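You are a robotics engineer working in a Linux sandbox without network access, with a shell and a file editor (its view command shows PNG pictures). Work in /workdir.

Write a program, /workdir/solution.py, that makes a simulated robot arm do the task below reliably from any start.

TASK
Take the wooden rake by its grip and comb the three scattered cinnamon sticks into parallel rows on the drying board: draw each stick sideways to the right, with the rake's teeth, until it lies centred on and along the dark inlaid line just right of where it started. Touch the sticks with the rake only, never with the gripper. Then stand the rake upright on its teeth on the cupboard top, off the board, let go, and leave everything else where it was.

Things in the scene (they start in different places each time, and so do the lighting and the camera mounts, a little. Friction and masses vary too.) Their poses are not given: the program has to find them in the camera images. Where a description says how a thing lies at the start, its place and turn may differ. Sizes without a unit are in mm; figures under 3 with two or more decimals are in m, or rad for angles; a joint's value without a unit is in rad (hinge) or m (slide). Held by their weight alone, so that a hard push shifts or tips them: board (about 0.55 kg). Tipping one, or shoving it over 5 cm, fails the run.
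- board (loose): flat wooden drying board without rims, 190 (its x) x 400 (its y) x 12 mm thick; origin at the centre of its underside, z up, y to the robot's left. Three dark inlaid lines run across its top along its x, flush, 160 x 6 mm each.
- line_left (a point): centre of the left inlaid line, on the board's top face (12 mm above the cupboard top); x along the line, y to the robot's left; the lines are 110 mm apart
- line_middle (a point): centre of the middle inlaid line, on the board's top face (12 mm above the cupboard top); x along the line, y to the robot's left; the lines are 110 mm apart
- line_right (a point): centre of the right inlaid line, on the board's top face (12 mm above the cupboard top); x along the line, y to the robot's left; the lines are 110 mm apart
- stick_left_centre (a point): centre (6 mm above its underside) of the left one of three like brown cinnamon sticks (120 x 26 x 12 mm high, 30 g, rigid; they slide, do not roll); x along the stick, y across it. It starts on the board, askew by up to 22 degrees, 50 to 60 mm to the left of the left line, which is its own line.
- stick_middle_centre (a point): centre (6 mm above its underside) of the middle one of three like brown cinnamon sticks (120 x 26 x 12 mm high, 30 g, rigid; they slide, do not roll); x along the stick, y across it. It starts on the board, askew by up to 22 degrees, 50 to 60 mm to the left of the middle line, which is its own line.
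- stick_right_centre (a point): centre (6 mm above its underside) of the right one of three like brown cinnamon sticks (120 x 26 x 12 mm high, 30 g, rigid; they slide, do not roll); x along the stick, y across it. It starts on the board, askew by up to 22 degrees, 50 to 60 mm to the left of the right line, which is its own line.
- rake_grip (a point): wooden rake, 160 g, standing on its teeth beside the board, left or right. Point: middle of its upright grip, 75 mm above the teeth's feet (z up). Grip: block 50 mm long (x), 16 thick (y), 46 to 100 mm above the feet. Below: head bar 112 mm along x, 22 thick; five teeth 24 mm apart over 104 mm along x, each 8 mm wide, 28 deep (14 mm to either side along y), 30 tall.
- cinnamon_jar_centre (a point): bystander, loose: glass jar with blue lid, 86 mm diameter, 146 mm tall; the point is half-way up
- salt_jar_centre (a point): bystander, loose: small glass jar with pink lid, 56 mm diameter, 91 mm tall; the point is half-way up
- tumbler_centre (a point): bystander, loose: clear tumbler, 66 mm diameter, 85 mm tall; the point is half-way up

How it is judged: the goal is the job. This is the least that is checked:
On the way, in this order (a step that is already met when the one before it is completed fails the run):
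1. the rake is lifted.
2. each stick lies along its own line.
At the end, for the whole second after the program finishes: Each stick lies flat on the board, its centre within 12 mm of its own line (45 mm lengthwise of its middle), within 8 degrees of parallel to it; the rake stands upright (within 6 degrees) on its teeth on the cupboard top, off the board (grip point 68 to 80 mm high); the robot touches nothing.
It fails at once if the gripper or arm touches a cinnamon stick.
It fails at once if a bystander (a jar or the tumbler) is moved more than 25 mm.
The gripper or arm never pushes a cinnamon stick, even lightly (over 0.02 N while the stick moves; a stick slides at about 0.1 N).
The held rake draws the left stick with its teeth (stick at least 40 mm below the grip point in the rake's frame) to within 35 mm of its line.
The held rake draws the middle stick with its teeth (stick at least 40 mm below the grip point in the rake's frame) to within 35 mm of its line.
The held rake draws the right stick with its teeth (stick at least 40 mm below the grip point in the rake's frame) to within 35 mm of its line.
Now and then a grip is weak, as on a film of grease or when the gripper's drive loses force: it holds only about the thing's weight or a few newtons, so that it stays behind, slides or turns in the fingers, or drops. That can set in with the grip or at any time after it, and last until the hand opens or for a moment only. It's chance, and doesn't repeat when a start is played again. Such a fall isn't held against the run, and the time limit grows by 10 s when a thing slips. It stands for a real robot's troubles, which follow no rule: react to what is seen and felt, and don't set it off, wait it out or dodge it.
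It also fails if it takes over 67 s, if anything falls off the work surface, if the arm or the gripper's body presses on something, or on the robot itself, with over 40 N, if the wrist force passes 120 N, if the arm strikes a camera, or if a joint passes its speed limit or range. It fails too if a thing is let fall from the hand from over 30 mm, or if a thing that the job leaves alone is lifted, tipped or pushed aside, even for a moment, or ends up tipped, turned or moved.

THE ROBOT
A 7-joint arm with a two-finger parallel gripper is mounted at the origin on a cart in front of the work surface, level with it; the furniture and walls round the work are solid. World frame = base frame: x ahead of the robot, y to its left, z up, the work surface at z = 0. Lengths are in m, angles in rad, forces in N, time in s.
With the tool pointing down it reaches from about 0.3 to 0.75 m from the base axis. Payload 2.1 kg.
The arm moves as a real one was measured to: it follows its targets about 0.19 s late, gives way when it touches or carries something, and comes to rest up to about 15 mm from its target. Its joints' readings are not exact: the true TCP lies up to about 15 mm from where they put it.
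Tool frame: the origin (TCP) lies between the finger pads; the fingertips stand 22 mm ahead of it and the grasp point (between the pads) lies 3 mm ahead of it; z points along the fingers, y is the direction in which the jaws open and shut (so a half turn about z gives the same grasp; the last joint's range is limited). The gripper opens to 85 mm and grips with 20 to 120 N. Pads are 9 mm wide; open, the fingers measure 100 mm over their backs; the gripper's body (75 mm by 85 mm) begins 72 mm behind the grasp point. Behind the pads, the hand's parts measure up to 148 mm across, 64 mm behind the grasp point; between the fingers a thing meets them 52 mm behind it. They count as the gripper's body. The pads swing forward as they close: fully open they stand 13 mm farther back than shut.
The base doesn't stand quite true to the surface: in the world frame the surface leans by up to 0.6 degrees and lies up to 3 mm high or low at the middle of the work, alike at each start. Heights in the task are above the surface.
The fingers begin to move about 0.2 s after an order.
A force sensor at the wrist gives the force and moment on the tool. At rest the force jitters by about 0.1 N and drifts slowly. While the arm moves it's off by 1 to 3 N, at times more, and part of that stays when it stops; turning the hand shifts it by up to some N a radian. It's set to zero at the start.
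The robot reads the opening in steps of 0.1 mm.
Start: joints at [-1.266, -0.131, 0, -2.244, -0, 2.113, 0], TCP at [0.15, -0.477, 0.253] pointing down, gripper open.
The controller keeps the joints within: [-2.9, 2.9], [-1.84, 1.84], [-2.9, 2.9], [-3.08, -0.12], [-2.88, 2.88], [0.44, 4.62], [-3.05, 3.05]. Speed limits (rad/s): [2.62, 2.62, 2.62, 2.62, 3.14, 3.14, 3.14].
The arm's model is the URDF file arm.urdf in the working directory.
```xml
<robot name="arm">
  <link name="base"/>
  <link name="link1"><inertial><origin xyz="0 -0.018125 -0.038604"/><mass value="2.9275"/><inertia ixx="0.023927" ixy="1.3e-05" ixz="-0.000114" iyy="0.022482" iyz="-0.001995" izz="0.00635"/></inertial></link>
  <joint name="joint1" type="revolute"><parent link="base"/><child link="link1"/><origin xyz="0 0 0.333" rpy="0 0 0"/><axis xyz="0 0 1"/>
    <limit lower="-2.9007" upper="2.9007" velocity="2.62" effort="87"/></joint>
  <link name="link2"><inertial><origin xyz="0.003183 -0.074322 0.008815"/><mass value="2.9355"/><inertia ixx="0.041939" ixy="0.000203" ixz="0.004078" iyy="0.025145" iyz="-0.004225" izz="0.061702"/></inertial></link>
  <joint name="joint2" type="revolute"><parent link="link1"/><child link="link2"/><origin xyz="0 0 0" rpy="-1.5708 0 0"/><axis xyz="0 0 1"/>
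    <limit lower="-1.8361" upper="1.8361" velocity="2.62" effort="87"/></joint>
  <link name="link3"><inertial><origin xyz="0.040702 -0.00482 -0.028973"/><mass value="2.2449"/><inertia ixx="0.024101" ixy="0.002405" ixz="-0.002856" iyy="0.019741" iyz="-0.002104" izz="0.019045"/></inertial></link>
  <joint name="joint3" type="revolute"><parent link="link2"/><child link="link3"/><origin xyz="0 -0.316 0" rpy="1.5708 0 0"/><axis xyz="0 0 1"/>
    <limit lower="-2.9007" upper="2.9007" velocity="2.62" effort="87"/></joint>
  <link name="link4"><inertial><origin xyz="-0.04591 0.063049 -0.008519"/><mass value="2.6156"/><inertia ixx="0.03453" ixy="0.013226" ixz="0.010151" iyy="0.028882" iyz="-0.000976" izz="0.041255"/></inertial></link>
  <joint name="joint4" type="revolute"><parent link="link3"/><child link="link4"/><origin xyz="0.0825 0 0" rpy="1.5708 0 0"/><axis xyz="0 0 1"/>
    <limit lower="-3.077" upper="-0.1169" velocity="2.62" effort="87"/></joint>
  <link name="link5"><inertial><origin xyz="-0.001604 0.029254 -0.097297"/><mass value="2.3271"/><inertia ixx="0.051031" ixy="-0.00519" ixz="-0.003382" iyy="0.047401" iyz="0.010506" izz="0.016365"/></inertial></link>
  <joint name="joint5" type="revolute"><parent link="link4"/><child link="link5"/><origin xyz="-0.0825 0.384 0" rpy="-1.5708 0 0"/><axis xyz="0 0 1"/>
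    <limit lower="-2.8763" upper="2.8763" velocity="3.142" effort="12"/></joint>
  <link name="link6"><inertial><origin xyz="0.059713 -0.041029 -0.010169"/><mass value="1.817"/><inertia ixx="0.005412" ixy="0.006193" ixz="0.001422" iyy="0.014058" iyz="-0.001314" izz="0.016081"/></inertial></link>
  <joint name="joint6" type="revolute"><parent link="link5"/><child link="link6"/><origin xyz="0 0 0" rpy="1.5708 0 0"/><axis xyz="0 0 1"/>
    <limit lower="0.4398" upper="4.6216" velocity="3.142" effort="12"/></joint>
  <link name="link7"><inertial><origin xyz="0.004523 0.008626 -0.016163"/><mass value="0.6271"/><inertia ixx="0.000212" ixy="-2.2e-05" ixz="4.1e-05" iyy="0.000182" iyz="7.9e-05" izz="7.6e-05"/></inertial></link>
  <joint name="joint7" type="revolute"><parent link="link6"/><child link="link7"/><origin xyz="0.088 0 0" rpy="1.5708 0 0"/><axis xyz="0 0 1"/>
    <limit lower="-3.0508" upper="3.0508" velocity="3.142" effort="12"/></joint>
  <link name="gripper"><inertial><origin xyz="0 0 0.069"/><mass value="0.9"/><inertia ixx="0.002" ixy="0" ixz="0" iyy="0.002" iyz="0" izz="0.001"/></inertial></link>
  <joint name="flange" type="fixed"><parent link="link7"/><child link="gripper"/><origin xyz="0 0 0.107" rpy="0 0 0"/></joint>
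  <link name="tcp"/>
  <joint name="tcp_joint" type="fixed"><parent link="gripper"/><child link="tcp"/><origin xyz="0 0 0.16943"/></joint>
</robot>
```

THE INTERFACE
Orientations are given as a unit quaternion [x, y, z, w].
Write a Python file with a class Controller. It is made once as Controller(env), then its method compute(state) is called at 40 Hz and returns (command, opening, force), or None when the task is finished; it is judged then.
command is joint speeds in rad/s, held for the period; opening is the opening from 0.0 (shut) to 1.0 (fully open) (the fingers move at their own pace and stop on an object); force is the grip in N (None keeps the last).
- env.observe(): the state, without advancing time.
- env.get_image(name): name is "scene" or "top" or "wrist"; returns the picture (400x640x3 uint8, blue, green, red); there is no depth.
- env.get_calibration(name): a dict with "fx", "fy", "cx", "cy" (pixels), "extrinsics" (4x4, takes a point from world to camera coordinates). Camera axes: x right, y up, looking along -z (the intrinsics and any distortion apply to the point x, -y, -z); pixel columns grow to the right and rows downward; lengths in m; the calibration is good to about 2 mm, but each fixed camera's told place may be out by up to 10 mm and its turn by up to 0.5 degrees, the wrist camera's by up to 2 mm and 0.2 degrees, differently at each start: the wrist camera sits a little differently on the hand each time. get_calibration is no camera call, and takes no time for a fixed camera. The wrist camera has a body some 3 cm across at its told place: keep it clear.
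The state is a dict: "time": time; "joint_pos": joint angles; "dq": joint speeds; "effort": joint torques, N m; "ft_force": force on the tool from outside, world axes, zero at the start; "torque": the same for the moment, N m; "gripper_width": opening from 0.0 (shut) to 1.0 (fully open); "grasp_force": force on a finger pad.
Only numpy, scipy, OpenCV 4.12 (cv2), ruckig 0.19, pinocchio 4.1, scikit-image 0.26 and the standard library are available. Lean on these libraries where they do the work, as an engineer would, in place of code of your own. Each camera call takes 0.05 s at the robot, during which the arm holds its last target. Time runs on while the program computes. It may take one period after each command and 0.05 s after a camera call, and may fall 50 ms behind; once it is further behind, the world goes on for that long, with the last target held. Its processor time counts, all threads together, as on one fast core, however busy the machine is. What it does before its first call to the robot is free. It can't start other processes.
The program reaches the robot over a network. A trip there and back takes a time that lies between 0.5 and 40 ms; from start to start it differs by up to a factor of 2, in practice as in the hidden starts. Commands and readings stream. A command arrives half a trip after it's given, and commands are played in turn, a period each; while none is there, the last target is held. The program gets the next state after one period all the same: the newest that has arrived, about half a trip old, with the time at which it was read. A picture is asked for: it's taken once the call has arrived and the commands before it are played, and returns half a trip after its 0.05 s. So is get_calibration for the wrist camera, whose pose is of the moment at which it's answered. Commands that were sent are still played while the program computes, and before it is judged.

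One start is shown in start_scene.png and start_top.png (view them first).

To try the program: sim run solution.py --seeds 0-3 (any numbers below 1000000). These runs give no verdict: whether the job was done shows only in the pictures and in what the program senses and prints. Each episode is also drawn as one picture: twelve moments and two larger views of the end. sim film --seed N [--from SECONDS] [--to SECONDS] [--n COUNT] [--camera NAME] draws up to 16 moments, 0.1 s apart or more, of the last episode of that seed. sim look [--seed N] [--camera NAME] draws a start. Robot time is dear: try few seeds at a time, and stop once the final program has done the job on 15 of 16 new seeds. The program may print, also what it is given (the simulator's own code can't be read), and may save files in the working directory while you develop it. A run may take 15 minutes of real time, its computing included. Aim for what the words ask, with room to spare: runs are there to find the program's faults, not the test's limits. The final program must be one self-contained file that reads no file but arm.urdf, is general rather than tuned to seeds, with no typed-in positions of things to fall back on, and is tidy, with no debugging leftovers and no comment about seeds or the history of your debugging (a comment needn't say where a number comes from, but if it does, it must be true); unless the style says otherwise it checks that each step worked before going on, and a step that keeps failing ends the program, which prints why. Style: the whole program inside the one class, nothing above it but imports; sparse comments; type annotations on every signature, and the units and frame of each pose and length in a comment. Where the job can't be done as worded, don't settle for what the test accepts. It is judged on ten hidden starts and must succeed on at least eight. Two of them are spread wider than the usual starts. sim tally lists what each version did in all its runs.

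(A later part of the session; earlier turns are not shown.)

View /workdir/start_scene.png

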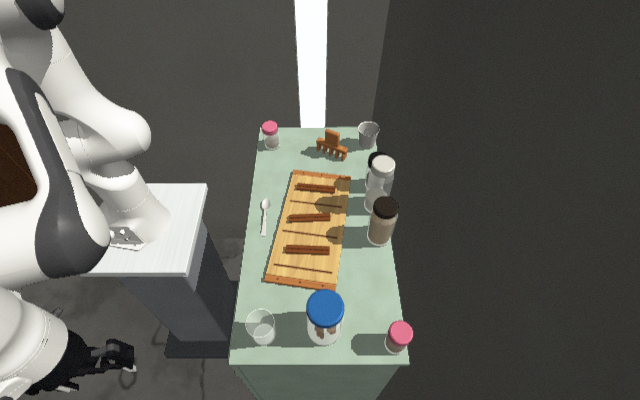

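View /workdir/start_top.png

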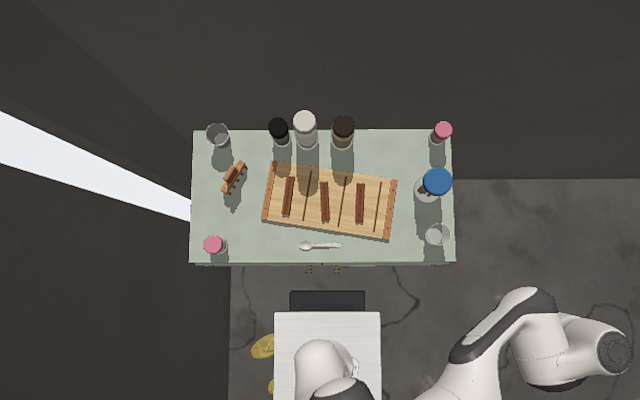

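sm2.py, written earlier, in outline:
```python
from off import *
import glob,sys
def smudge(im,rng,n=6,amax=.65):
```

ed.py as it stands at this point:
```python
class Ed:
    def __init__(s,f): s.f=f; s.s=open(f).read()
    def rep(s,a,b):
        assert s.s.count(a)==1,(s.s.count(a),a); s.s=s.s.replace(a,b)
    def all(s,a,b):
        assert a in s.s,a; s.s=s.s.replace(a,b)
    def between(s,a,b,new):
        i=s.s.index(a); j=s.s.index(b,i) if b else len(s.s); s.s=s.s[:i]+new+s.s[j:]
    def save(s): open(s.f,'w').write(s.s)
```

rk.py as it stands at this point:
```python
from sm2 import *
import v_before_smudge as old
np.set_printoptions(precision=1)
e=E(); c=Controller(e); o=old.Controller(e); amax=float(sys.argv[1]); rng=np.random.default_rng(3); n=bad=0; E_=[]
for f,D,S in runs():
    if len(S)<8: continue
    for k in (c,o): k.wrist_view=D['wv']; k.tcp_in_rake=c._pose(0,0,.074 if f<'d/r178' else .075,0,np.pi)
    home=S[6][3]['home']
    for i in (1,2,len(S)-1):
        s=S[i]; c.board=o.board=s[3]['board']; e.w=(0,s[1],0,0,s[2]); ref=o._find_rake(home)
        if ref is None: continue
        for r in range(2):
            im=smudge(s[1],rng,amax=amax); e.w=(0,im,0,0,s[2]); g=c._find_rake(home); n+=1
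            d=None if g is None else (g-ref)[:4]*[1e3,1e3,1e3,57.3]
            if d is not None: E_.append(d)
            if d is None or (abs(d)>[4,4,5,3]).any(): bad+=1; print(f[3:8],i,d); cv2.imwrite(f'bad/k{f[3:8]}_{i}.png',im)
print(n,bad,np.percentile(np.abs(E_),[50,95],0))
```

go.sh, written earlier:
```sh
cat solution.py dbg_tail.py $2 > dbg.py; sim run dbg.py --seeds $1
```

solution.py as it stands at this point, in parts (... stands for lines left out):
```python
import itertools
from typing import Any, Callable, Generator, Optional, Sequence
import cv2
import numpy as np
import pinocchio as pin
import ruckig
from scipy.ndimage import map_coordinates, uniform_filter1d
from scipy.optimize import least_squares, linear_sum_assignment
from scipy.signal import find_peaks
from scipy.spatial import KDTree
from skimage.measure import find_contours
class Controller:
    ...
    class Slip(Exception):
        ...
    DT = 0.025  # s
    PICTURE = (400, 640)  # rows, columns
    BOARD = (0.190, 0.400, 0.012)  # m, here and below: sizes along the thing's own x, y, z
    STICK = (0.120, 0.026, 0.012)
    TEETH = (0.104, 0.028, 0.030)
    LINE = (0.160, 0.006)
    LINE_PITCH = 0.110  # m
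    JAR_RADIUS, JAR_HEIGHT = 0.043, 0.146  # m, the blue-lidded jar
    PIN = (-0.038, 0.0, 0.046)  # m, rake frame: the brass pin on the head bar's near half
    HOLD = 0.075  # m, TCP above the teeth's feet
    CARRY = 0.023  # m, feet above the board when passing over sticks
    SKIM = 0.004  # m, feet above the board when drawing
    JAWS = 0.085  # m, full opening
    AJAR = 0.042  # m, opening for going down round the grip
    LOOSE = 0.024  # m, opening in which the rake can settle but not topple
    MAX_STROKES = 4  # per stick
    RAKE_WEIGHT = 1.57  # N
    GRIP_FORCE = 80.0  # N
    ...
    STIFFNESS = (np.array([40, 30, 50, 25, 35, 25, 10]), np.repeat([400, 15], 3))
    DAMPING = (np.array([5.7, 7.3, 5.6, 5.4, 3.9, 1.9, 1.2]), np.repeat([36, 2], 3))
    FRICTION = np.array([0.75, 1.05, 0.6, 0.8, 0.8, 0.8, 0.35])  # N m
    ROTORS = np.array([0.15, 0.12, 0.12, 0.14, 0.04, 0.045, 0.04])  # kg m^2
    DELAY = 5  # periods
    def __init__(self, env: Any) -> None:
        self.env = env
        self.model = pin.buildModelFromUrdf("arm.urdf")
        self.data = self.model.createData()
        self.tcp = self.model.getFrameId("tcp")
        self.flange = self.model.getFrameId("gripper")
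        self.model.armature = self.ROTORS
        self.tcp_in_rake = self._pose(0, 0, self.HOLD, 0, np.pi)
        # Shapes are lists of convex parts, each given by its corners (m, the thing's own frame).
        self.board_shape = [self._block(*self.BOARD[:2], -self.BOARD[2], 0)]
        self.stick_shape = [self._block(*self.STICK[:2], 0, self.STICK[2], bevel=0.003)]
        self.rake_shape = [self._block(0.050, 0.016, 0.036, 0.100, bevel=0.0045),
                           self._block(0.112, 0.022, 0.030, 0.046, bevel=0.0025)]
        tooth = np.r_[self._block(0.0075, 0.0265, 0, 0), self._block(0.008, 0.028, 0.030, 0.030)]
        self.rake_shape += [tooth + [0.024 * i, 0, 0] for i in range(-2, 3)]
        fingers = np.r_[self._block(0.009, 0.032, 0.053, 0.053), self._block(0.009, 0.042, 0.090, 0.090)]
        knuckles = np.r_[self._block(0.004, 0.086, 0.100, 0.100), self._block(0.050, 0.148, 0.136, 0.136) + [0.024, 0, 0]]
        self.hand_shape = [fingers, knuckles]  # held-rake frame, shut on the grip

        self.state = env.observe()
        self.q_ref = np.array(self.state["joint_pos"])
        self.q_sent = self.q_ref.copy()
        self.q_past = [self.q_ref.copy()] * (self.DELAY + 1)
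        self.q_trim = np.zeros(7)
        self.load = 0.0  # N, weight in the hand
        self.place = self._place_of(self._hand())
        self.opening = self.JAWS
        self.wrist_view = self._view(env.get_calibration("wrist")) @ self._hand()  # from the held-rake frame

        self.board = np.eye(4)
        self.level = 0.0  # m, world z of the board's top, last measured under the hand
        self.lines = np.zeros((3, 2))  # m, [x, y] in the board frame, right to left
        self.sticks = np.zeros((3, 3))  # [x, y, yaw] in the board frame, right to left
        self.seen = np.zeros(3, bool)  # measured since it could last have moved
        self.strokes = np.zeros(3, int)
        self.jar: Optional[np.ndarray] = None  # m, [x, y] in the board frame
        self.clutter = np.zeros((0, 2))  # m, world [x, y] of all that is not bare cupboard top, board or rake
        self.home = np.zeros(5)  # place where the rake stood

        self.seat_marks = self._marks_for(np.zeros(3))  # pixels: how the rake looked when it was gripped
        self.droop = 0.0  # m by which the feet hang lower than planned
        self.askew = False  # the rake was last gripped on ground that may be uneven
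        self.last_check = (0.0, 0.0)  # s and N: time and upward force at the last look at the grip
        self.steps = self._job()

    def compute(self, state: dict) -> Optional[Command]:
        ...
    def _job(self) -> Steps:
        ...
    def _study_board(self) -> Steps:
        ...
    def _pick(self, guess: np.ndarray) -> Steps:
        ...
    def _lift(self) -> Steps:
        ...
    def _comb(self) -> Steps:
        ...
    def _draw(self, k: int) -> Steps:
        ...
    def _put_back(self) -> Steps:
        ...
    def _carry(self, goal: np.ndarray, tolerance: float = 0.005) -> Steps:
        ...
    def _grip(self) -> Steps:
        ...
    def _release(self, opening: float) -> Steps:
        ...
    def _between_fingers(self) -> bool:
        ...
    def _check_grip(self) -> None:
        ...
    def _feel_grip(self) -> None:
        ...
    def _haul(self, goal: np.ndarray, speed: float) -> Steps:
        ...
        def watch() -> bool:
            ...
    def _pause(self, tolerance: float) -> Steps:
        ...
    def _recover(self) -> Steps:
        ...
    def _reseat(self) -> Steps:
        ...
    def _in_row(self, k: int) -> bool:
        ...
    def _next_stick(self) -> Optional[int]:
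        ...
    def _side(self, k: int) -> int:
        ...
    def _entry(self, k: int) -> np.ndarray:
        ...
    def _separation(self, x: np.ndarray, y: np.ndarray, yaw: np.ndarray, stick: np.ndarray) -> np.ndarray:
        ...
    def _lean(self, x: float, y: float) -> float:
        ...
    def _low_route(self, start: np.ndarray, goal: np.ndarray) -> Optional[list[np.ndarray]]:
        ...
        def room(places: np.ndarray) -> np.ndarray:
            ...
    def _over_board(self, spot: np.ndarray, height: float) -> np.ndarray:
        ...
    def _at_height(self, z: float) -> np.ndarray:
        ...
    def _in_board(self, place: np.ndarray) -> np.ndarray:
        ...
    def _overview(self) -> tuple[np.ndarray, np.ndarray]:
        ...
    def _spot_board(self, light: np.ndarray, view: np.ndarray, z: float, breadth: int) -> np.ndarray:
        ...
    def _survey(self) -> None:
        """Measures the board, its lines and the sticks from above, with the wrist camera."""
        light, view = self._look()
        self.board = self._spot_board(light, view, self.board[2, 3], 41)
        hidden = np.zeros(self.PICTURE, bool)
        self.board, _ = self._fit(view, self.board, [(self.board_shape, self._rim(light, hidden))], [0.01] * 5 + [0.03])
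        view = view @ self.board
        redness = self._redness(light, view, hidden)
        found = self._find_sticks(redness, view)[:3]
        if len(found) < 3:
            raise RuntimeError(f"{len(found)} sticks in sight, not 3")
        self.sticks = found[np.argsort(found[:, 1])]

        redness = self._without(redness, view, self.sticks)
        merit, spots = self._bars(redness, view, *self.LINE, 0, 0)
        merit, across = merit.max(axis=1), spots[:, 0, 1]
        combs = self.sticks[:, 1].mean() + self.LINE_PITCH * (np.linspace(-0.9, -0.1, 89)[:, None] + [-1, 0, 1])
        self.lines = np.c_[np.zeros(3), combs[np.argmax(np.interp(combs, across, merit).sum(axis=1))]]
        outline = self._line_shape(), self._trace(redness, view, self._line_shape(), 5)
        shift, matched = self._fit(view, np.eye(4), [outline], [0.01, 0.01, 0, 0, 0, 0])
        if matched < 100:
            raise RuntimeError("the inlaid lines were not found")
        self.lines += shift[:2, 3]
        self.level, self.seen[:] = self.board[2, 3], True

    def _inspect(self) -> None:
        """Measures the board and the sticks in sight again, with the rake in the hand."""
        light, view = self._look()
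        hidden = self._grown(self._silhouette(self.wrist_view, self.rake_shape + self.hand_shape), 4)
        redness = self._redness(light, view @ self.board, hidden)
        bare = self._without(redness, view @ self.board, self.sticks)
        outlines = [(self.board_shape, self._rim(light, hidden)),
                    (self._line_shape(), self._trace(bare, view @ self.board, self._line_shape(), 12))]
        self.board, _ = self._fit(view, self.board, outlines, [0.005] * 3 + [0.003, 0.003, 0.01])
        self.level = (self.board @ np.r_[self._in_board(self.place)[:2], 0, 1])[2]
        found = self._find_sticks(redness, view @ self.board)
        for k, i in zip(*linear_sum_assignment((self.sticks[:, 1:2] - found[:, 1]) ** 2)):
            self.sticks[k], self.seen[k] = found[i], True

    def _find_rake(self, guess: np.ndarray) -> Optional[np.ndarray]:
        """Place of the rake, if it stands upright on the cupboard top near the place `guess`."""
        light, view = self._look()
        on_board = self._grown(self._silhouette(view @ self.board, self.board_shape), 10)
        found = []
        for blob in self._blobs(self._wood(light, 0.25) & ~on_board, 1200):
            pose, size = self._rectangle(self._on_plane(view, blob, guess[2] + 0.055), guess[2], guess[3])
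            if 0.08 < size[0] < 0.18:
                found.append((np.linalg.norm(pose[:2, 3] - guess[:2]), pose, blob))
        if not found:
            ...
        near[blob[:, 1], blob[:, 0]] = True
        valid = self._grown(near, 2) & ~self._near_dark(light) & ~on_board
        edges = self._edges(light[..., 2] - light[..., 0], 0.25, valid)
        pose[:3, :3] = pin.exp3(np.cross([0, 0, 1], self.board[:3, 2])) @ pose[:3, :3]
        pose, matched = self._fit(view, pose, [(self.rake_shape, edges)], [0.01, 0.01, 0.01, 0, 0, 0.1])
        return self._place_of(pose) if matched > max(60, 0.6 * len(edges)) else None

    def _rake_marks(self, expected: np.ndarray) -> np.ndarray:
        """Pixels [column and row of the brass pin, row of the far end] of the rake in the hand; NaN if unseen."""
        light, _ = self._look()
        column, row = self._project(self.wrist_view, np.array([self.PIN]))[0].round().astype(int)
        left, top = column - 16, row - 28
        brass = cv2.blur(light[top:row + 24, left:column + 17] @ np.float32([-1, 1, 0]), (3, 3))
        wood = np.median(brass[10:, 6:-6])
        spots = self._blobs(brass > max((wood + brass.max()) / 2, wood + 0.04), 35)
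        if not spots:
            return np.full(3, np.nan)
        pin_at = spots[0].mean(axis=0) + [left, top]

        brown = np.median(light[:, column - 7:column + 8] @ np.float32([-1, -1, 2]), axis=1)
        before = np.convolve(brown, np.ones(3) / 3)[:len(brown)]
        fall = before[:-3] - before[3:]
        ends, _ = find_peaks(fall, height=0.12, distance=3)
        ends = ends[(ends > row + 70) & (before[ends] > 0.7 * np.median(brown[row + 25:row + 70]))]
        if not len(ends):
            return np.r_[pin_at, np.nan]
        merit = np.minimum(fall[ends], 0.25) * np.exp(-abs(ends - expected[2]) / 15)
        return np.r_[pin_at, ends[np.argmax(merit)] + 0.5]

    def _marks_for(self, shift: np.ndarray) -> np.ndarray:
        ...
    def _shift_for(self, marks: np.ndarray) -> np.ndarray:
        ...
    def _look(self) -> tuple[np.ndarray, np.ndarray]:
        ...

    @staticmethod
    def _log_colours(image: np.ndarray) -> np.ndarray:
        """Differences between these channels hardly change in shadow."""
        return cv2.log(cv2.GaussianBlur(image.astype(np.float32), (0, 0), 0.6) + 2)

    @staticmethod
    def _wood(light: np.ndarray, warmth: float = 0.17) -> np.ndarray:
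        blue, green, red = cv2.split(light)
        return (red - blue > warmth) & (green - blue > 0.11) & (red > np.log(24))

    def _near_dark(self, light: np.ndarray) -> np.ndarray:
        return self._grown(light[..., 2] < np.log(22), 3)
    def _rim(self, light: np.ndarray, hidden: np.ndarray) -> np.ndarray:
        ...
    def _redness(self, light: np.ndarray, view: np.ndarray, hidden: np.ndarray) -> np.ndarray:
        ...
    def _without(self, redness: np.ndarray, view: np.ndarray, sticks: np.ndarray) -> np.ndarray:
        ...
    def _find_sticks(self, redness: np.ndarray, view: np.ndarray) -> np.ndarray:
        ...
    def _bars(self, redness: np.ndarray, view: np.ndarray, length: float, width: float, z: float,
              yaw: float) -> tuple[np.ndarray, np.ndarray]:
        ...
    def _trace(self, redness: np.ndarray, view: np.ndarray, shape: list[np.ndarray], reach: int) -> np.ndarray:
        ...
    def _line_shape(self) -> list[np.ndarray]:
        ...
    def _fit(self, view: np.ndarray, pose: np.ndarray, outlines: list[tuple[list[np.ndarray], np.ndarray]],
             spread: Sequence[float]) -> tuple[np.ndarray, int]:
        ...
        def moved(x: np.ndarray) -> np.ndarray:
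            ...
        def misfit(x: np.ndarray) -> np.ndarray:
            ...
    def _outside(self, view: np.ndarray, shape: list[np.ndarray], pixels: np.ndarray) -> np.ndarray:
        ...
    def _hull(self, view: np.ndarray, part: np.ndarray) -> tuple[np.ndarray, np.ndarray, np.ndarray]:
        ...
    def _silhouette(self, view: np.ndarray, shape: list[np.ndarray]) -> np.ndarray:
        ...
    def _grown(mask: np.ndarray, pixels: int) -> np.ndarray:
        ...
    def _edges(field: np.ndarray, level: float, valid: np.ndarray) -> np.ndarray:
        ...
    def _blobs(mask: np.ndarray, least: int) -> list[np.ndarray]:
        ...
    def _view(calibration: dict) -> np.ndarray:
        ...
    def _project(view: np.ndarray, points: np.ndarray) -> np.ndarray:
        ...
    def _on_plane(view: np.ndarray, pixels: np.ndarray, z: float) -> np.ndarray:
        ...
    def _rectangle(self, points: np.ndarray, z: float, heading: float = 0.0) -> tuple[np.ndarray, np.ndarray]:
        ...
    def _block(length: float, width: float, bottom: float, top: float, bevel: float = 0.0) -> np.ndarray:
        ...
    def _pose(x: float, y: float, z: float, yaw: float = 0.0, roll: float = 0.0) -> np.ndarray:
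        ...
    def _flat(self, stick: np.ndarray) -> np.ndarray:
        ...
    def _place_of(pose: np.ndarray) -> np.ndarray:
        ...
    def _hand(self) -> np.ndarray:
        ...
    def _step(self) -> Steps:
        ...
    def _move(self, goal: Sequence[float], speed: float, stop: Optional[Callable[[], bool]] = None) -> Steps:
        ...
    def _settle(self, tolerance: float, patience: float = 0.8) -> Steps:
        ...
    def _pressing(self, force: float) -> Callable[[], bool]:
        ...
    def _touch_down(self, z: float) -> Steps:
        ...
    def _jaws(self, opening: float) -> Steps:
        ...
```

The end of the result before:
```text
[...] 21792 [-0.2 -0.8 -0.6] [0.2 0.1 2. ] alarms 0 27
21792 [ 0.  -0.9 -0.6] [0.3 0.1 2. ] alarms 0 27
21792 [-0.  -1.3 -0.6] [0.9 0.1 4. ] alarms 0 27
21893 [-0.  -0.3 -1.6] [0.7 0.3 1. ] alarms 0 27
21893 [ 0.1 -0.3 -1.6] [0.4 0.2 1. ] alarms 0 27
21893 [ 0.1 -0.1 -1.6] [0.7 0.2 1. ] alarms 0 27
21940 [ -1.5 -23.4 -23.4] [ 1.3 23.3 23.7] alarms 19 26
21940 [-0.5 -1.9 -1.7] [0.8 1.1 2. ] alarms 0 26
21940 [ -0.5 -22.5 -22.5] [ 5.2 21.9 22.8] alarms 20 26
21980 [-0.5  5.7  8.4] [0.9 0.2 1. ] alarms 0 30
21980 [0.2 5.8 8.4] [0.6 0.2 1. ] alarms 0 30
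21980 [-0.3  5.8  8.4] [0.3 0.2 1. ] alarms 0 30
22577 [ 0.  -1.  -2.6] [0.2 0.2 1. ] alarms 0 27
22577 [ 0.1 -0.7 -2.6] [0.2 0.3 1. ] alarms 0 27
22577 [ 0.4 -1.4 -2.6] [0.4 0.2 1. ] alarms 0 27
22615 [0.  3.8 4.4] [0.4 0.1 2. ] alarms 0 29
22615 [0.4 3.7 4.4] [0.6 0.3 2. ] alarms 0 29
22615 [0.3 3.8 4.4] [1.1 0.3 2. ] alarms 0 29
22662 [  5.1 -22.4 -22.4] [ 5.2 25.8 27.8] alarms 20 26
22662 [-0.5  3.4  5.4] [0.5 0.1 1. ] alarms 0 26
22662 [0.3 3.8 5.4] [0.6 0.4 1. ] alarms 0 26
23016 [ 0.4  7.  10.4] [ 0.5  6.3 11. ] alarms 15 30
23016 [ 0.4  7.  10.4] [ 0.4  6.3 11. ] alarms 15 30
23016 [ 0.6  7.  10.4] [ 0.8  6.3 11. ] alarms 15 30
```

```bash
cd /workdir && export OMP_NUM_THREADS=1 OPENBLAS_NUM_THREADS=1 && cat > v4.py <<'E'
from sm2 import *
e=E(); c=Controller(e); out=[]
for j,(f,D,S) in enumerate(runs()):
    H=[s for s in S if .1<s[2]['gripper_width']<.235 and s[2]['grasp_force']>30]
    if f[3:8] not in ('21940','22662'): continue
    for k in (0,8,20,34):
        im=smudge(H[k][1],np.random.default_rng(j*10),amax=.65); l=c._log_colours(im)[130:230,280:355]
        t=[im[130:230,280:355]]
        for w in ([-1,1,0],[0,1,-1],[0,1,0]):
            b=l@np.float32(w); b=(b-np.median(b[40:70,25:50]))*(700 if w[2] or w[0] else 200)+110; t.append(cv2.cvtColor(np.clip(b,0,255).astype(np.uint8),8))
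        out.append(np.vstack(t))
cv2.imwrite('v.png',cv2.resize(np.hstack(out),None,fx=2.5,fy=2.5))
a=[cv2.imread(f'bad/k{n}.png') for n in ('17848_44','18919_62','21358_2','21792_57','22615_2','22615_61')]
cv2.imwrite('v2.png',np.vstack([np.hstack(a[:3]),np.hstack(a[3:])]))
E
python v4.py
```

View /workdir/v.png

View /workdir/v2.png

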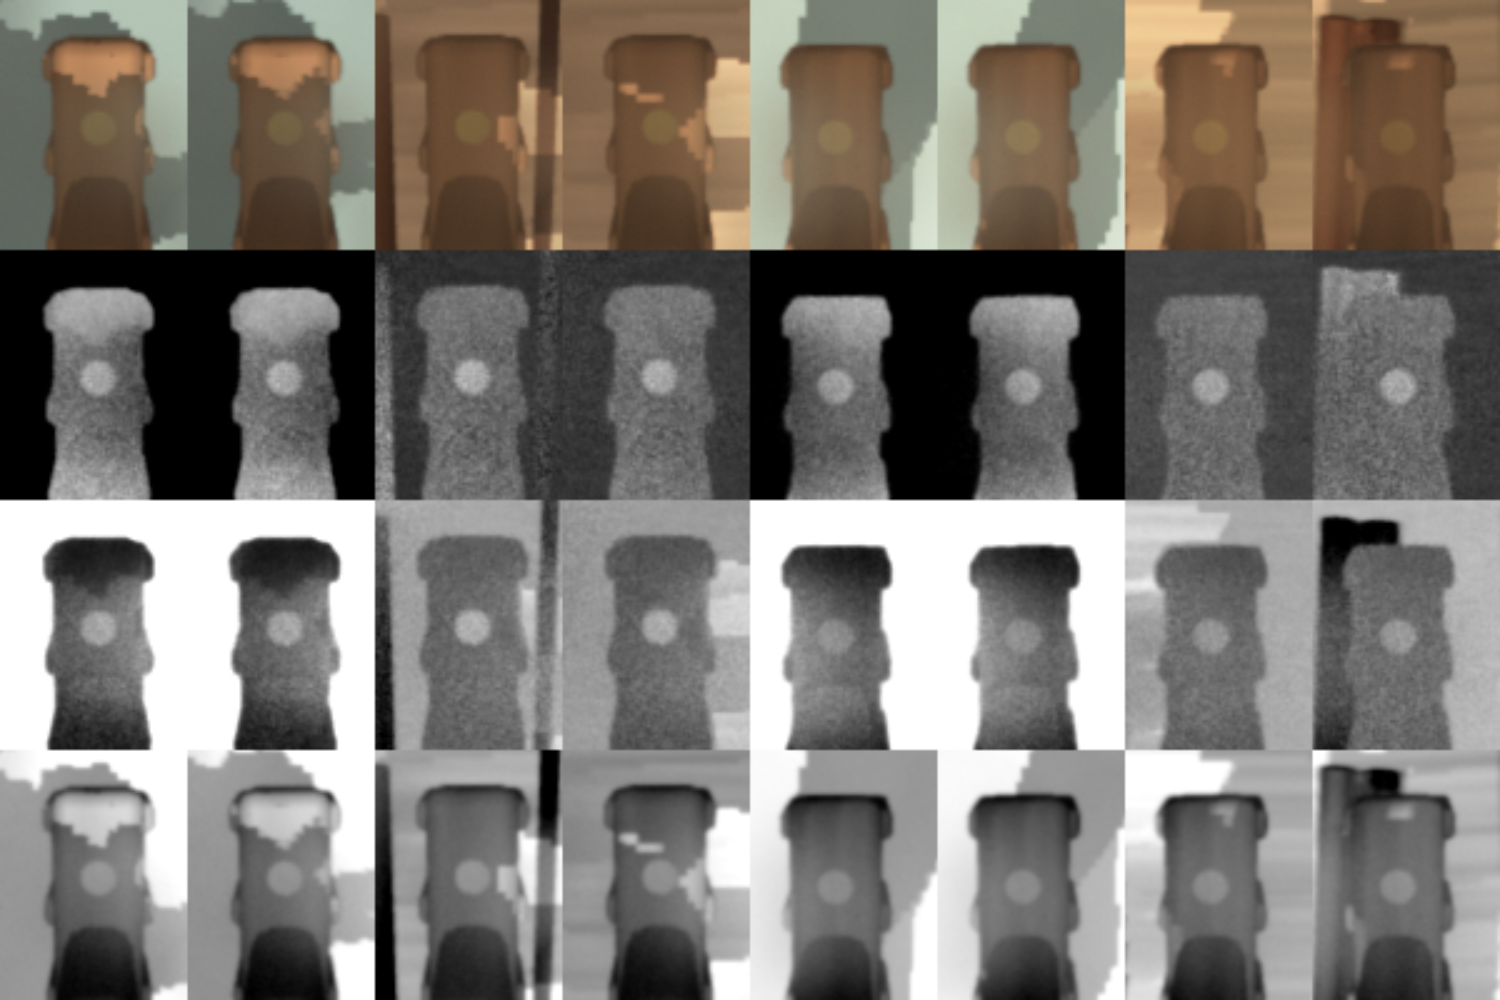

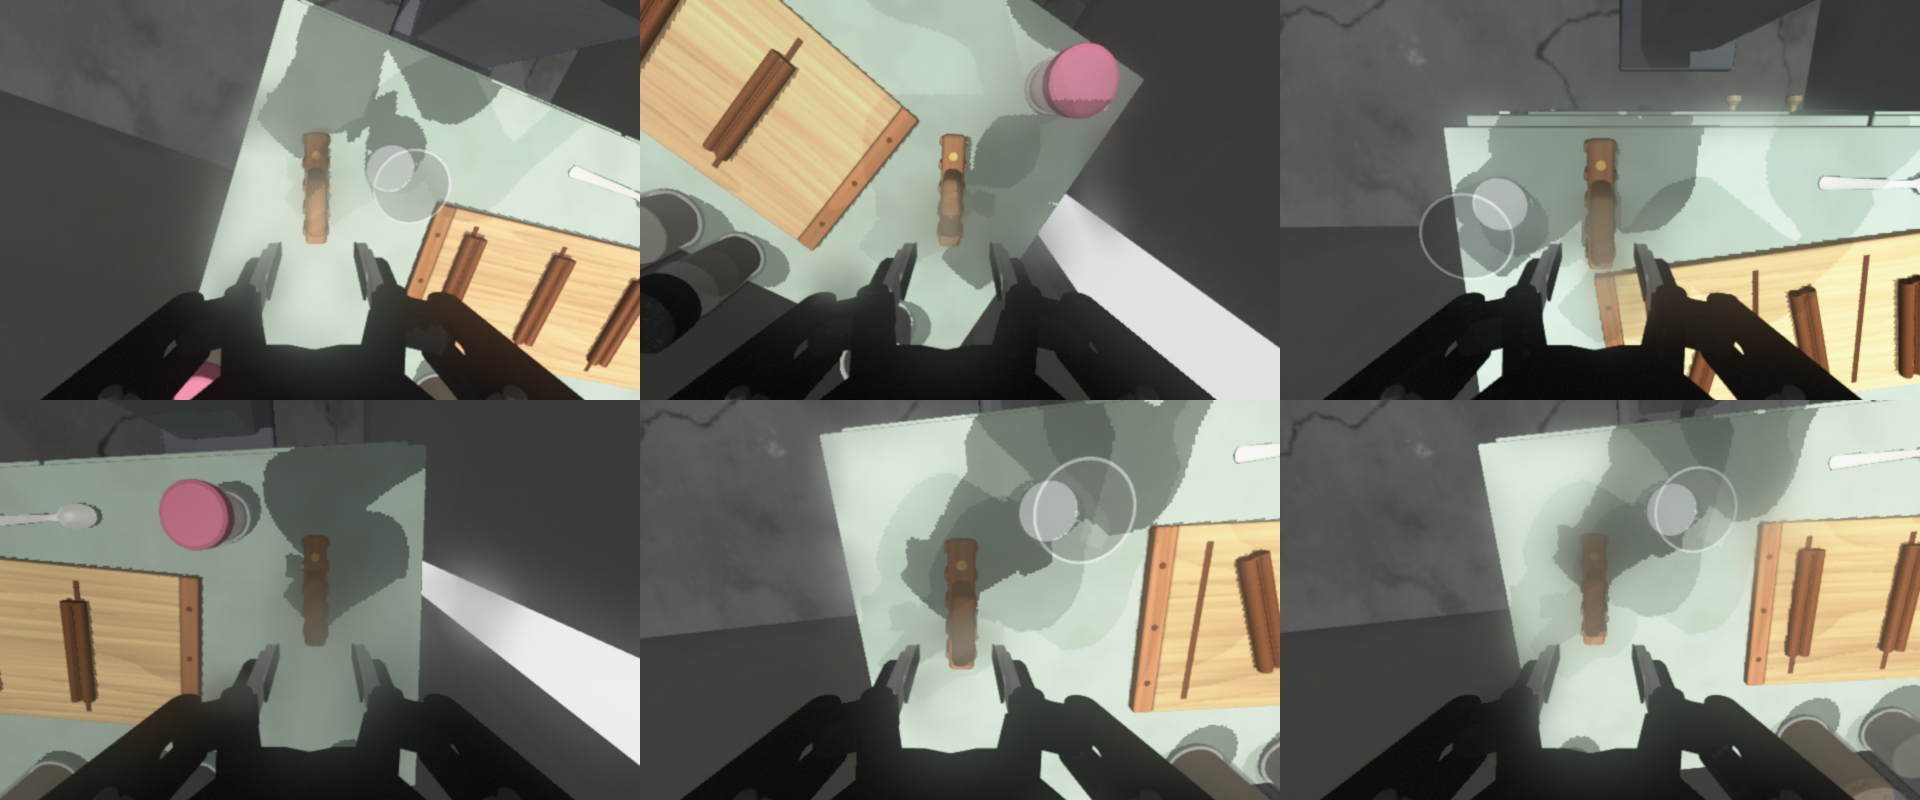

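```bash
cd /workdir && export OMP_NUM_THREADS=1 OPENBLAS_NUM_THREADS=1 && python - <<'E'
from ed import Ed
e=Ed('solution.py')
e.between("        light, view = self._look()\n        on_board = self._grown(self._silhouette(view @ self.board, self.board_shape), 10)","    def _rake_marks",'''        light, view = self._look()
        on_board = self._grown(self._silhouette(view @ self.board, self.board_shape), 10)
        best, most = None, 60
        for warmth in (0.25, 0.18, 0.12):  # a smudge on the lens pales the wood
            found = []
            for blob in self._blobs(self._wood(light, warmth, 0.4 * warmth) & ~on_board, 1200):
                pose, size = self._rectangle(self._on_plane(view, blob, guess[2] + 0.055), guess[2], guess[3])
                if 0.08 < size[0] < 0.18:
                    found.append((np.linalg.norm(pose[:2, 3] - guess[:2]), pose, blob))
            if not found:
                continue
            _, pose, blob = min(found, key=lambda item: item[0])
            near = np.zeros(self.PICTURE, bool)
            near[blob[:, 1], blob[:, 0]] = True
            valid = self._grown(near, 2) & ~self._near_dark(light) & ~on_board
            edges = self._edges(light[..., 2] - light[..., 0], warmth, valid)
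            pose[:3, :3] = pin.exp3(np.cross([0, 0, 1], self.board[:3, 2])) @ pose[:3, :3]
            pose, matched = self._fit(view, pose, [(self.rake_shape, edges)], [0.01, 0.01, 0.01, 0, 0, 0.1])
            if matched > max(most, 0.6 * len(edges)) and abs(pose[2, 3] - guess[2]) < 0.03:
                best, most = self._place_of(pose), 1.05 * matched
        return best

''')
e.between("        left, top = column - 16","\n        brown =",'''        left, top = column - 24, row - 36
        brass = light[top:row + 32, left:column + 25] @ np.float32([-1, 1, 0])
        disc = cv2.circle(np.zeros((21, 21), np.float32), (10, 10), 7, 1, -1)
        likeness = cv2.matchTemplate(cv2.blur(brass, (3, 3)), disc, cv2.TM_CCOEFF_NORMED)
        if likeness.max() < 0.6:
            return np.full(3, np.nan)
        pin_at = self._blobs(likeness > 0.85 * likeness.max(), 0)[0].mean(axis=0) + [left + 10, top + 10]
''')
e.rep("warmth: float = 0.17) -> np.ndarray:","warmth: float = 0.17, yellowness: float = 0.11) -> np.ndarray:")
e.rep("(green - blue > 0.11)","(green - blue > yellowness)")
e.save()
E
cat > pn.py <<'E'
from sm2 import *
import v_before_smudge as old
np.set_printoptions(precision=2)
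e=E(); c=Controller(e); o=old.Controller(e); rng=np.random.default_rng(0); A=[]
for f,D,S in runs():
    c.wrist_view=o.wrist_view=D['wv']; ex=c._marks_for(np.zeros(3))
    for i,s in enumerate(S):
        if s[2]['gripper_width']>.35 or (i%3 and s[2]['grasp_force']>50): continue
        e.w=(0,s[1],0,0,s[2]); ref=o._rake_marks(ex)[:2]
        for am in (0,.7):
            im=smudge(s[1],rng,amax=am); e.w=(0,im,0,0,s[2]); m=c._rake_marks(ex)[:2]
            l=c._log_colours(im); col,row=ex[:2].round().astype(int); b=l[row-36:row+32,col-24:col+25]@np.float32([-1,1,0])
            k=cv2.matchTemplate(cv2.blur(b,(3,3)),cv2.circle(np.zeros((21, 21), np.float32), (10, 10), 7, 1, -1),cv2.TM_CCOEFF_NORMED)
            top=k.max(); cv2.circle(k,cv2.minMaxLoc(k)[3],8,0,-1); A.append((am,top,k.max(),*(m-ref)))
            if not abs(m-ref).max()<1.5 : print(f[3:8],i,am,ref-ex[:2],m-ex[:2],top,k.max())
A=np.array(A)
for am in (0,.7): print(np.nanpercentile(A[A[:,0]==am],[0,2,50,98,100],0))
E
python rk.py .65; python rk.py 0; python pn.py
```

```text
17157 10 [-1.2  0.3  5.8 -0.5]
140 1 [[0.2 0.1 0.5 0.1]
 [0.5 0.3 2.3 0.3]]
140 0 [[0. 0. 0. 0.]
 [0. 0. 0. 0.]]
18919 12 0 [-8.96 21.91] [nan nan] 0.43068296 0.35779324
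18919 12 0.7 [-8.96 21.91] [nan nan] 0.34996387 0.31515008
19117 49 0 [nan nan] [-12.02 -23.99] 0.6540444 0.3491188
19117 49 0.7 [nan nan] [nan nan] 0.5889437 0.35786828
[[ 0.    0.43  0.32 -0.38 -0.31]
 [ 0.    0.9   0.37 -0.24 -0.23]
 [ 0.    0.92  0.48  0.03 -0.04]
 [ 0.    0.93  0.59  0.25  0.27]
 [ 0.    0.93  0.65  0.35  0.5 ]]
[[ 0.7   0.35  0.28 -1.18 -1.2 ]
 [ 0.7   0.83  0.33 -0.8  -0.5 ]
 [ 0.7   0.92  0.45  0.   -0.02]
 [ 0.7   0.93  0.58  0.7   0.68]
 [ 0.7   0.93  0.68  1.26  1.24]]
```

```bash
cd /workdir && sed -i 's/likeness.max() < 0.6:/likeness.max() < 0.72:/' solution.py && awk 'length>120{print FILENAME": "FNR}' solution.py; python -m pyflakes solution.py 2>/dev/null; sh go.sh 2000
```

```text
solution.py: 71
seed 2000: ran (42.17 s, 0.96 s of it while the program computed)
  peaks (forces smoothed over 0.04 s; joint_speed as a share of its limit): {'wrist_N': 4.2, 'joint_speed': 0.52}
  printed:
    0.0 top [ 0.5227  0.0556  0.012  -0.      0.    ] [ 0.6224 -0.2346  0.      0.2678  0.    ] [-0.0514  0.2894]
    2.2 survey [ 0.5281  0.039   0.0164 -0.0017  0.    ] [-0.0127  0.0177  0.9998] [ 0.0006 -0.0402] [ -4.8 -93.5  -5.9   1.1  10.5   1.8   4.  123.5  -4. ]
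    6.6 rows [316.     186.1667 332.5   ] [317.1981 180.8151 327.1161]
    6.6 grip True [ 3.3 -0.  -0.1] 78
    12.2 insp [0.5252 0.045  0.0055] 0.0178 [1 1 1] [-5.4 56.7 -5.9  0.6 50.4  1.8  3.3 52.9 -4.1] None 0.42
    14.0 touch True 0.9 xy [ 0.7 -0.8] roll 0.0
    16.9 insp [0.5249 0.0437 0.0054] 0.0176 [1 1 1] [-1.1 -0.2  0.1  0.4 50.6  1.8  3.3 52.6 -4. ] None 0.43
    19.2 insp [0.5265 0.0458 0.0061] 0.0179 [1 1 1] [-1.1 -0.4  0.2  0.4 50.6  1.8  3.4 53.  -4.1] None 0.4
    21.5 touch True 0.4 xy [ 0.2 -0.5] roll 0.0
    24.2 insp [0.5262 0.0455 0.0058] 0.0177 [1 1 1] [-1.1 -0.5  0.1 -0.  -0.9  0.1  3.6 52.9 -4. ] None 0.31
    26.4 insp [0.5278 0.0475 0.0049] 0.0188 [1 1 1] [-1.1 -0.5  0.1  0.  -0.5  0.   3.6 52.9 -4. ] None 0.23
    28.7 touch True -0.1 xy [ 1.  -0.2] roll 0.0
    31.5 insp [0.5275 0.0467 0.0057] 0.0184 [1 1 1] [-1.1 -0.5  0.1  0.1 -0.6 -0.   2.8 -0.4  0. ] None 0.22
    31.5 ROUTE [0.5278 0.1603 0.0428 0.0049 0.    ] [array([ 0.5775, -0.0746,  0.0428,  0.0049,  0.    ]), array([ 0.6235, -0.2507,  0.0428,  0.2634,  0.    ])] 0.007994494000000074
    38.5 touch True -2.3 xy [0.8 0.3] roll 0.0
    Done: the sticks lie on their lines and the rake stands.
    rows n 47 max [1.     0.4524 1.    ]
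    d/r25457356259.pkl
seed 2000 drawn, picture: /workdir/pics/film_38_2000.png
1 run
```

```bash
cd /workdir && python - <<'E'
from ed import Ed
e=Ed('solution.py')
e.rep("self._block(0.004, 0.086, 0.100, 0.100), self._block(0.050, 0.148, 0.136, 0.136) + [0.024, 0, 0]]","self._block(0.004, 0.086, 0.100, 0.100),\n                         self._block(0.050, 0.148, 0.136, 0.136) + [0.024, 0, 0]]")
e.save()
E
sed -n 60,78p solution.py; sed -n 484,685p solution.py; cat inj.py; tail -3 t.py
```

```text
        self.flange = self.model.getFrameId("gripper")
        self.model.armature = self.ROTORS
        self.tcp_in_rake = self._pose(0, 0, self.HOLD, 0, np.pi)
        # Shapes are lists of convex parts, each given by its corners (m, the thing's own frame).
        self.board_shape = [self._block(*self.BOARD[:2], -self.BOARD[2], 0)]
        self.stick_shape = [self._block(*self.STICK[:2], 0, self.STICK[2], bevel=0.003)]
        self.rake_shape = [self._block(0.050, 0.016, 0.036, 0.100, bevel=0.0045),
                           self._block(0.112, 0.022, 0.030, 0.046, bevel=0.0025)]
        tooth = np.r_[self._block(0.0075, 0.0265, 0, 0), self._block(0.008, 0.028, 0.030, 0.030)]
        self.rake_shape += [tooth + [0.024 * i, 0, 0] for i in range(-2, 3)]
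        fingers = np.r_[self._block(0.009, 0.032, 0.053, 0.053), self._block(0.009, 0.042, 0.090, 0.090)]
        knuckles = np.r_[self._block(0.004, 0.086, 0.100, 0.100),
                         self._block(0.050, 0.148, 0.136, 0.136) + [0.024, 0, 0]]
        self.hand_shape = [fingers, knuckles]  # held-rake frame, shut on the grip

        self.state = env.observe()
        self.q_ref = np.array(self.state["joint_pos"])
        self.q_sent = self.q_ref.copy()
        self.q_past = [self.q_ref.copy()] * (self.DELAY + 1)

    def _survey(self) -> None:
        """Measures the board, its lines and the sticks from above, with the wrist camera."""
        light, view = self._look()
        self.board = self._spot_board(light, view, self.board[2, 3], 41)
        hidden = np.zeros(self.PICTURE, bool)
        self.board, _ = self._fit(view, self.board, [(self.board_shape, self._rim(light, hidden))], [0.01] * 5 + [0.03])
        view = view @ self.board
        redness = self._redness(light, view, hidden)
        found = self._find_sticks(redness, view)[:3]
        if len(found) < 3:
            raise RuntimeError(f"{len(found)} sticks in sight, not 3")
        self.sticks = found[np.argsort(found[:, 1])]

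        redness = self._without(redness, view, self.sticks)
        merit, spots = self._bars(redness, view, *self.LINE, 0, 0)
        merit, across = merit.max(axis=1), spots[:, 0, 1]
        combs = self.sticks[:, 1].mean() + self.LINE_PITCH * (np.linspace(-0.9, -0.1, 89)[:, None] + [-1, 0, 1])
        self.lines = np.c_[np.zeros(3), combs[np.argmax(np.interp(combs, across, merit).sum(axis=1))]]
        outline = self._line_shape(), self._trace(redness, view, self._line_shape(), 5)
        shift, matched = self._fit(view, np.eye(4), [outline], [0.01, 0.01, 0, 0, 0, 0])
        if matched < 100:
            raise RuntimeError("the inlaid lines were not found")
        self.lines += shift[:2, 3]
        self.level, self.seen[:] = self.board[2, 3], True

    def _inspect(self) -> None:
        """Measures the board and the sticks in sight again, with the rake in the hand."""
        light, view = self._look()
        hidden = self._grown(self._silhouette(self.wrist_view, self.rake_shape + self.hand_shape), 4)
        redness = self._redness(light, view @ self.board, hidden)
        bare = self._without(redness, view @ self.board, self.sticks)
        outlines = [(self.board_shape, self._rim(light, hidden)),
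                    (self._line_shape(), self._trace(bare, view @ self.board, self._line_shape(), 12))]
        self.board, _ = self._fit(view, self.board, outlines, [0.005] * 3 + [0.003, 0.003, 0.01])
        self.level = (self.board @ np.r_[self._in_board(self.place)[:2], 0, 1])[2]
        found = self._find_sticks(redness, view @ self.board)
        for k, i in zip(*linear_sum_assignment((self.sticks[:, 1:2] - found[:, 1]) ** 2)):
            self.sticks[k], self.seen[k] = found[i], True

    def _find_rake(self, guess: np.ndarray) -> Optional[np.ndarray]:
        """Place of the rake, if it stands upright on the cupboard top near the place `guess`."""
        light, view = self._look()
        on_board = self._grown(self._silhouette(view @ self.board, self.board_shape), 10)
        best, most = None, 60
        for warmth in (0.25, 0.18, 0.12):  # a smudge on the lens pales the wood
            found = []
            for blob in self._blobs(self._wood(light, warmth, 0.4 * warmth) & ~on_board, 1200):
                pose, size = self._rectangle(self._on_plane(view, blob, guess[2] + 0.055), guess[2], guess[3])
                if 0.08 < size[0] < 0.18:
                    found.append((np.linalg.norm(pose[:2, 3] - guess[:2]), pose, blob))
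            if not found:
                continue
            _, pose, blob = min(found, key=lambda item: item[0])
            near = np.zeros(self.PICTURE, bool)
            near[blob[:, 1], blob[:, 0]] = True
            valid = self._grown(near, 2) & ~self._near_dark(light) & ~on_board
            edges = self._edges(light[..., 2] - light[..., 0], warmth, valid)
            pose[:3, :3] = pin.exp3(np.cross([0, 0, 1], self.board[:3, 2])) @ pose[:3, :3]
            pose, matched = self._fit(view, pose, [(self.rake_shape, edges)], [0.01, 0.01, 0.01, 0, 0, 0.1])
            if matched > max(most, 0.6 * len(edges)) and abs(pose[2, 3] - guess[2]) < 0.03:
                best, most = self._place_of(pose), 1.05 * matched
        return best

    def _rake_marks(self, expected: np.ndarray) -> np.ndarray:
        """Pixels [column and row of the brass pin, row of the far end] of the rake in the hand; NaN if unseen."""
        light, _ = self._look()
        column, row = self._project(self.wrist_view, np.array([self.PIN]))[0].round().astype(int)
        left, top = column - 24, row - 36
        brass = light[top:row + 32, left:column + 25] @ np.float32([-1, 1, 0])
        disc = cv2.circle(np.zeros((21, 21), np.float32), (10, 10), 7, 1, -1)
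        likeness = cv2.matchTemplate(cv2.blur(brass, (3, 3)), disc, cv2.TM_CCOEFF_NORMED)
        if likeness.max() < 0.72:
            return np.full(3, np.nan)
        pin_at = self._blobs(likeness > 0.85 * likeness.max(), 0)[0].mean(axis=0) + [left + 10, top + 10]

        brown = np.median(light[:, column - 7:column + 8] @ np.float32([-1, -1, 2]), axis=1)
        before = np.convolve(brown, np.ones(3) / 3)[:len(brown)]
        fall = before[:-3] - before[3:]
        ends, _ = find_peaks(fall, height=0.12, distance=3)
        ends = ends[(ends > row + 70) & (before[ends] > 0.7 * np.median(brown[row + 25:row + 70]))]
        if not len(ends):
            return np.r_[pin_at, np.nan]
        merit = np.minimum(fall[ends], 0.25) * np.exp(-abs(ends - expected[2]) / 15)
        return np.r_[pin_at, ends[np.argmax(merit)] + 0.5]

    def _marks_for(self, shift: np.ndarray) -> np.ndarray:
        """What _rake_marks would give with the rake shifted (m, rake frame) from its seat."""
        view = self.wrist_view @ self._pose(*shift)
        blur = 2  # pixels by which dark wood looks shorter against a bright ground
        return np.r_[self._project(view, np.array([self.PIN]))[0],
                     self._project(view, np.vstack(self.rake_shape))[:, 1].max() - blur]

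    def _shift_for(self, marks: np.ndarray) -> np.ndarray:
        """The inverse of _marks_for."""
        return least_squares(lambda shift: self._marks_for(shift) - marks, np.zeros(3), x_scale=0.01, max_nfev=10).x

    def _look(self) -> tuple[np.ndarray, np.ndarray]:
        """Log colours of a wrist picture, and its view from the world frame."""
        image = self.env.get_image("wrist")
        self.state = self.env.observe()
        return self._log_colours(image), self.wrist_view @ np.linalg.inv(self._hand())

    @staticmethod
    def _log_colours(image: np.ndarray) -> np.ndarray:
        """Differences between these channels hardly change in shadow."""
        return cv2.log(cv2.GaussianBlur(image.astype(np.float32), (0, 0), 0.6) + 2)

    @staticmethod
    def _wood(light: np.ndarray, warmth: float = 0.17, yellowness: float = 0.11) -> np.ndarray:
        blue, green, red = cv2.split(light)
        return (red - blue > warmth) & (green - blue > yellowness) & (red > np.log(24))

    def _near_dark(self, light: np.ndarray) -> np.ndarray:
        return self._grown(light[..., 2] < np.log(22), 3)

    def _rim(self, light: np.ndarray, hidden: np.ndarray) -> np.ndarray:
        """Pixels where wood borders on the green cupboard top."""
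        blue, green, red = cv2.split(light)
        cupboard = (green - red > 0.02) & (green - blue > 0.02) & (green > np.log(30))
        wood = cv2.morphologyEx(self._wood(light).astype(np.uint8), cv2.MORPH_OPEN, np.ones((5, 5)))
        valid = self._grown(cupboard, 3) & self._grown(wood, 2) & ~self._near_dark(light) & ~self._grown(hidden, 5)
        return self._edges(red - blue, 0.2, valid)[::2]

    def _redness(self, light: np.ndarray, view: np.ndarray, hidden: np.ndarray) -> np.ndarray:
        """Picture in which sticks and lines stand out, NaN off the board; `view` is from the board frame."""
        field = self._silhouette(view, [self._block(self.BOARD[0] - 0.004, self.BOARD[1] - 0.044, 0, 0)])
        valid = (field > 0) & ~hidden
        if np.sum(valid & self._wood(light)) < 3000:
            raise RuntimeError("the board has gone out of sight")
        return np.where(valid, light[..., 2] - light[..., 1], np.nan)

    def _without(self, redness: np.ndarray, view: np.ndarray, sticks: np.ndarray) -> np.ndarray:
        """The picture with sticks ([x, y, yaw], board frame) blanked out."""
        covered = sum(self._silhouette(view @ self._flat(stick), self.stick_shape) for stick in sticks)
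        return np.where(self._grown(covered, 4), np.nan, redness)

    def _find_sticks(self, redness: np.ndarray, view: np.ndarray) -> np.ndarray:
        """Rows of [x, y, yaw] (board frame) for the sticks in sight, plainest first."""
        guesses = []
        for yaw in np.linspace(-0.8, 0.8, 41):
            merit, spots = self._bars(redness, view, *self.STICK[:2], self.STICK[2] / 2, yaw)
            for row in find_peaks(merit.max(axis=1), height=0.030, distance=10)[0]:
                guesses.append((merit[row].max(), np.r_[spots[row, merit[row].argmax()], yaw]))
        sticks = []
        for _, stick in sorted(guesses, key=lambda guess: -guess[0]):
            if any(abs((stick - other)[:2] @ self._flat(other)[:2, 1]) < 0.020 for other in sticks):
                continue
            for _ in range(2):
                edges = self._trace(redness, view @ self._flat(stick), self.stick_shape, 5)
                pose, _ = self._fit(view, self._flat(stick), [(self.stick_shape, edges)], [0.004, 0.004, 0, 0, 0, 0.08])
                stick = self._place_of(pose)[[0, 1, 3]]
            sticks.append(stick)
        return np.reshape(sticks, (-1, 3))

    def _bars(self, redness: np.ndarray, view: np.ndarray, length: float, width: float, z: float,
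              yaw: float) -> tuple[np.ndarray, np.ndarray]:
        """Tries a bar (m) at height z and `yaw` on a grid of spots; returns each one's merit and [x, y] (board frame).

        The merit is the length (m) over which it is redder than both its flanks, less a penalty where it is not.
        Faint contrast counts nearly as much as strong, since a smudge on the lens takes most of it away.
        """
        cell = 0.002  # m
        grid = self._pose(0, 0, z, yaw)[:, [0, 1, 3]] @ [[cell, 0, -100 * cell], [0, cell, -110 * cell], [0, 0, 1]]
        flat = cv2.warpPerspective(redness, view @ grid, (201, 221), flags=cv2.INTER_LINEAR | cv2.WARP_INVERSE_MAP,
                                   borderValue=np.nan)
        flat = (np.roll(flat, -1, axis=1) + flat + np.roll(flat, 1, axis=1)) / 3
        half = int(width / 2 / cell)
        core = np.min([np.roll(flat, i, axis=0) for i in range(1 - half, half)], axis=0)
        flanks = np.max([np.roll(flat, i, axis=0) for i in (-half - 2, half + 2)], axis=0)
        support = np.nan_to_num(np.tanh(np.maximum(core - flanks, 0) / 0.02) - 0.25)
        spots = np.dstack(np.meshgrid(range(201), range(221))) @ grid[:2, :2].T + grid[:2, 2]
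        return uniform_filter1d(support, round(length / cell) | 1, axis=1) * length, spots

    def _trace(self, redness: np.ndarray, view: np.ndarray, shape: list[np.ndarray], reach: int) -> np.ndarray:
        """Points within `reach` pixels of a shape's outline at which the redness falls most steeply outwards."""
        steps = np.linspace(-reach, reach, 4 * reach + 1)
        edges = [np.zeros((0, 2))]
        for part in shape:
            for corner, side, normal in zip(*self._hull(view, part)):
                along = np.linspace(0, 1, int(np.hypot(*side) / 2), endpoint=False)
                probes = (corner + along[:, None] * side)[:, None] + steps[:, None] * normal
                profiles = map_coordinates(redness, probes.T[::-1], order=1, cval=np.nan).T
                fall = profiles[:, :-4] - profiles[:, 4:]
                steepest = probes[np.arange(len(along)), np.argmax(fall, axis=1) + 2]
                edges.append(steepest[fall.max(axis=1) > 0.015])
        return np.vstack(edges)

    def _line_shape(self) -> list[np.ndarray]:
        """Corners (m, board frame) of the three lines."""
        return [self._block(*self.LINE, 0, 0) + [x, y, 0] for x, y in self.lines]

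    def _fit(self, view: np.ndarray, pose: np.ndarray, outlines: list[tuple[list[np.ndarray], np.ndarray]],
             spread: Sequence[float]) -> tuple[np.ndarray, int]:
        """Moves a pose until its shapes' outlines meet their edge pixels; also counts the pixels met.

        `spread` is the pose's uncertainty along and about its own axes (m, rad); 0 locks an axis.
        """
        free = np.flatnonzero(spread)

        def moved(x: np.ndarray) -> np.ndarray:
            step = np.zeros(6)


Dbg=Controller
class Controller(Dbg):
    """fault: (trigger, duration or None, hide force)"""
    t0=None; over=False
    def compute(s,st):
        y=s._in_board(s.place)[1]; z=s.place[2]-s.level
        active=s.t0 is not None and not s.over
        if active and HIDE: st=dict(st,grasp_force=78.0)
        r=super().compute(st)
        if r is None: return r
        if s.t0 is None and s.load>0 and TRIG(s,y,z): s.t0=st['time']; s.note('INJECT',y,z)
        if active:
            if r[1]>.2 or (DUR and st['time']-s.t0>DUR): s.over=True
            else: return r[0],.2,20
        return r
            else: return r[0],.2,20
        return r
TRIG=lambda s,y,z: s.strokes[1]==1 and y<.02 and z<.012; DUR=None; HIDE=True
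```

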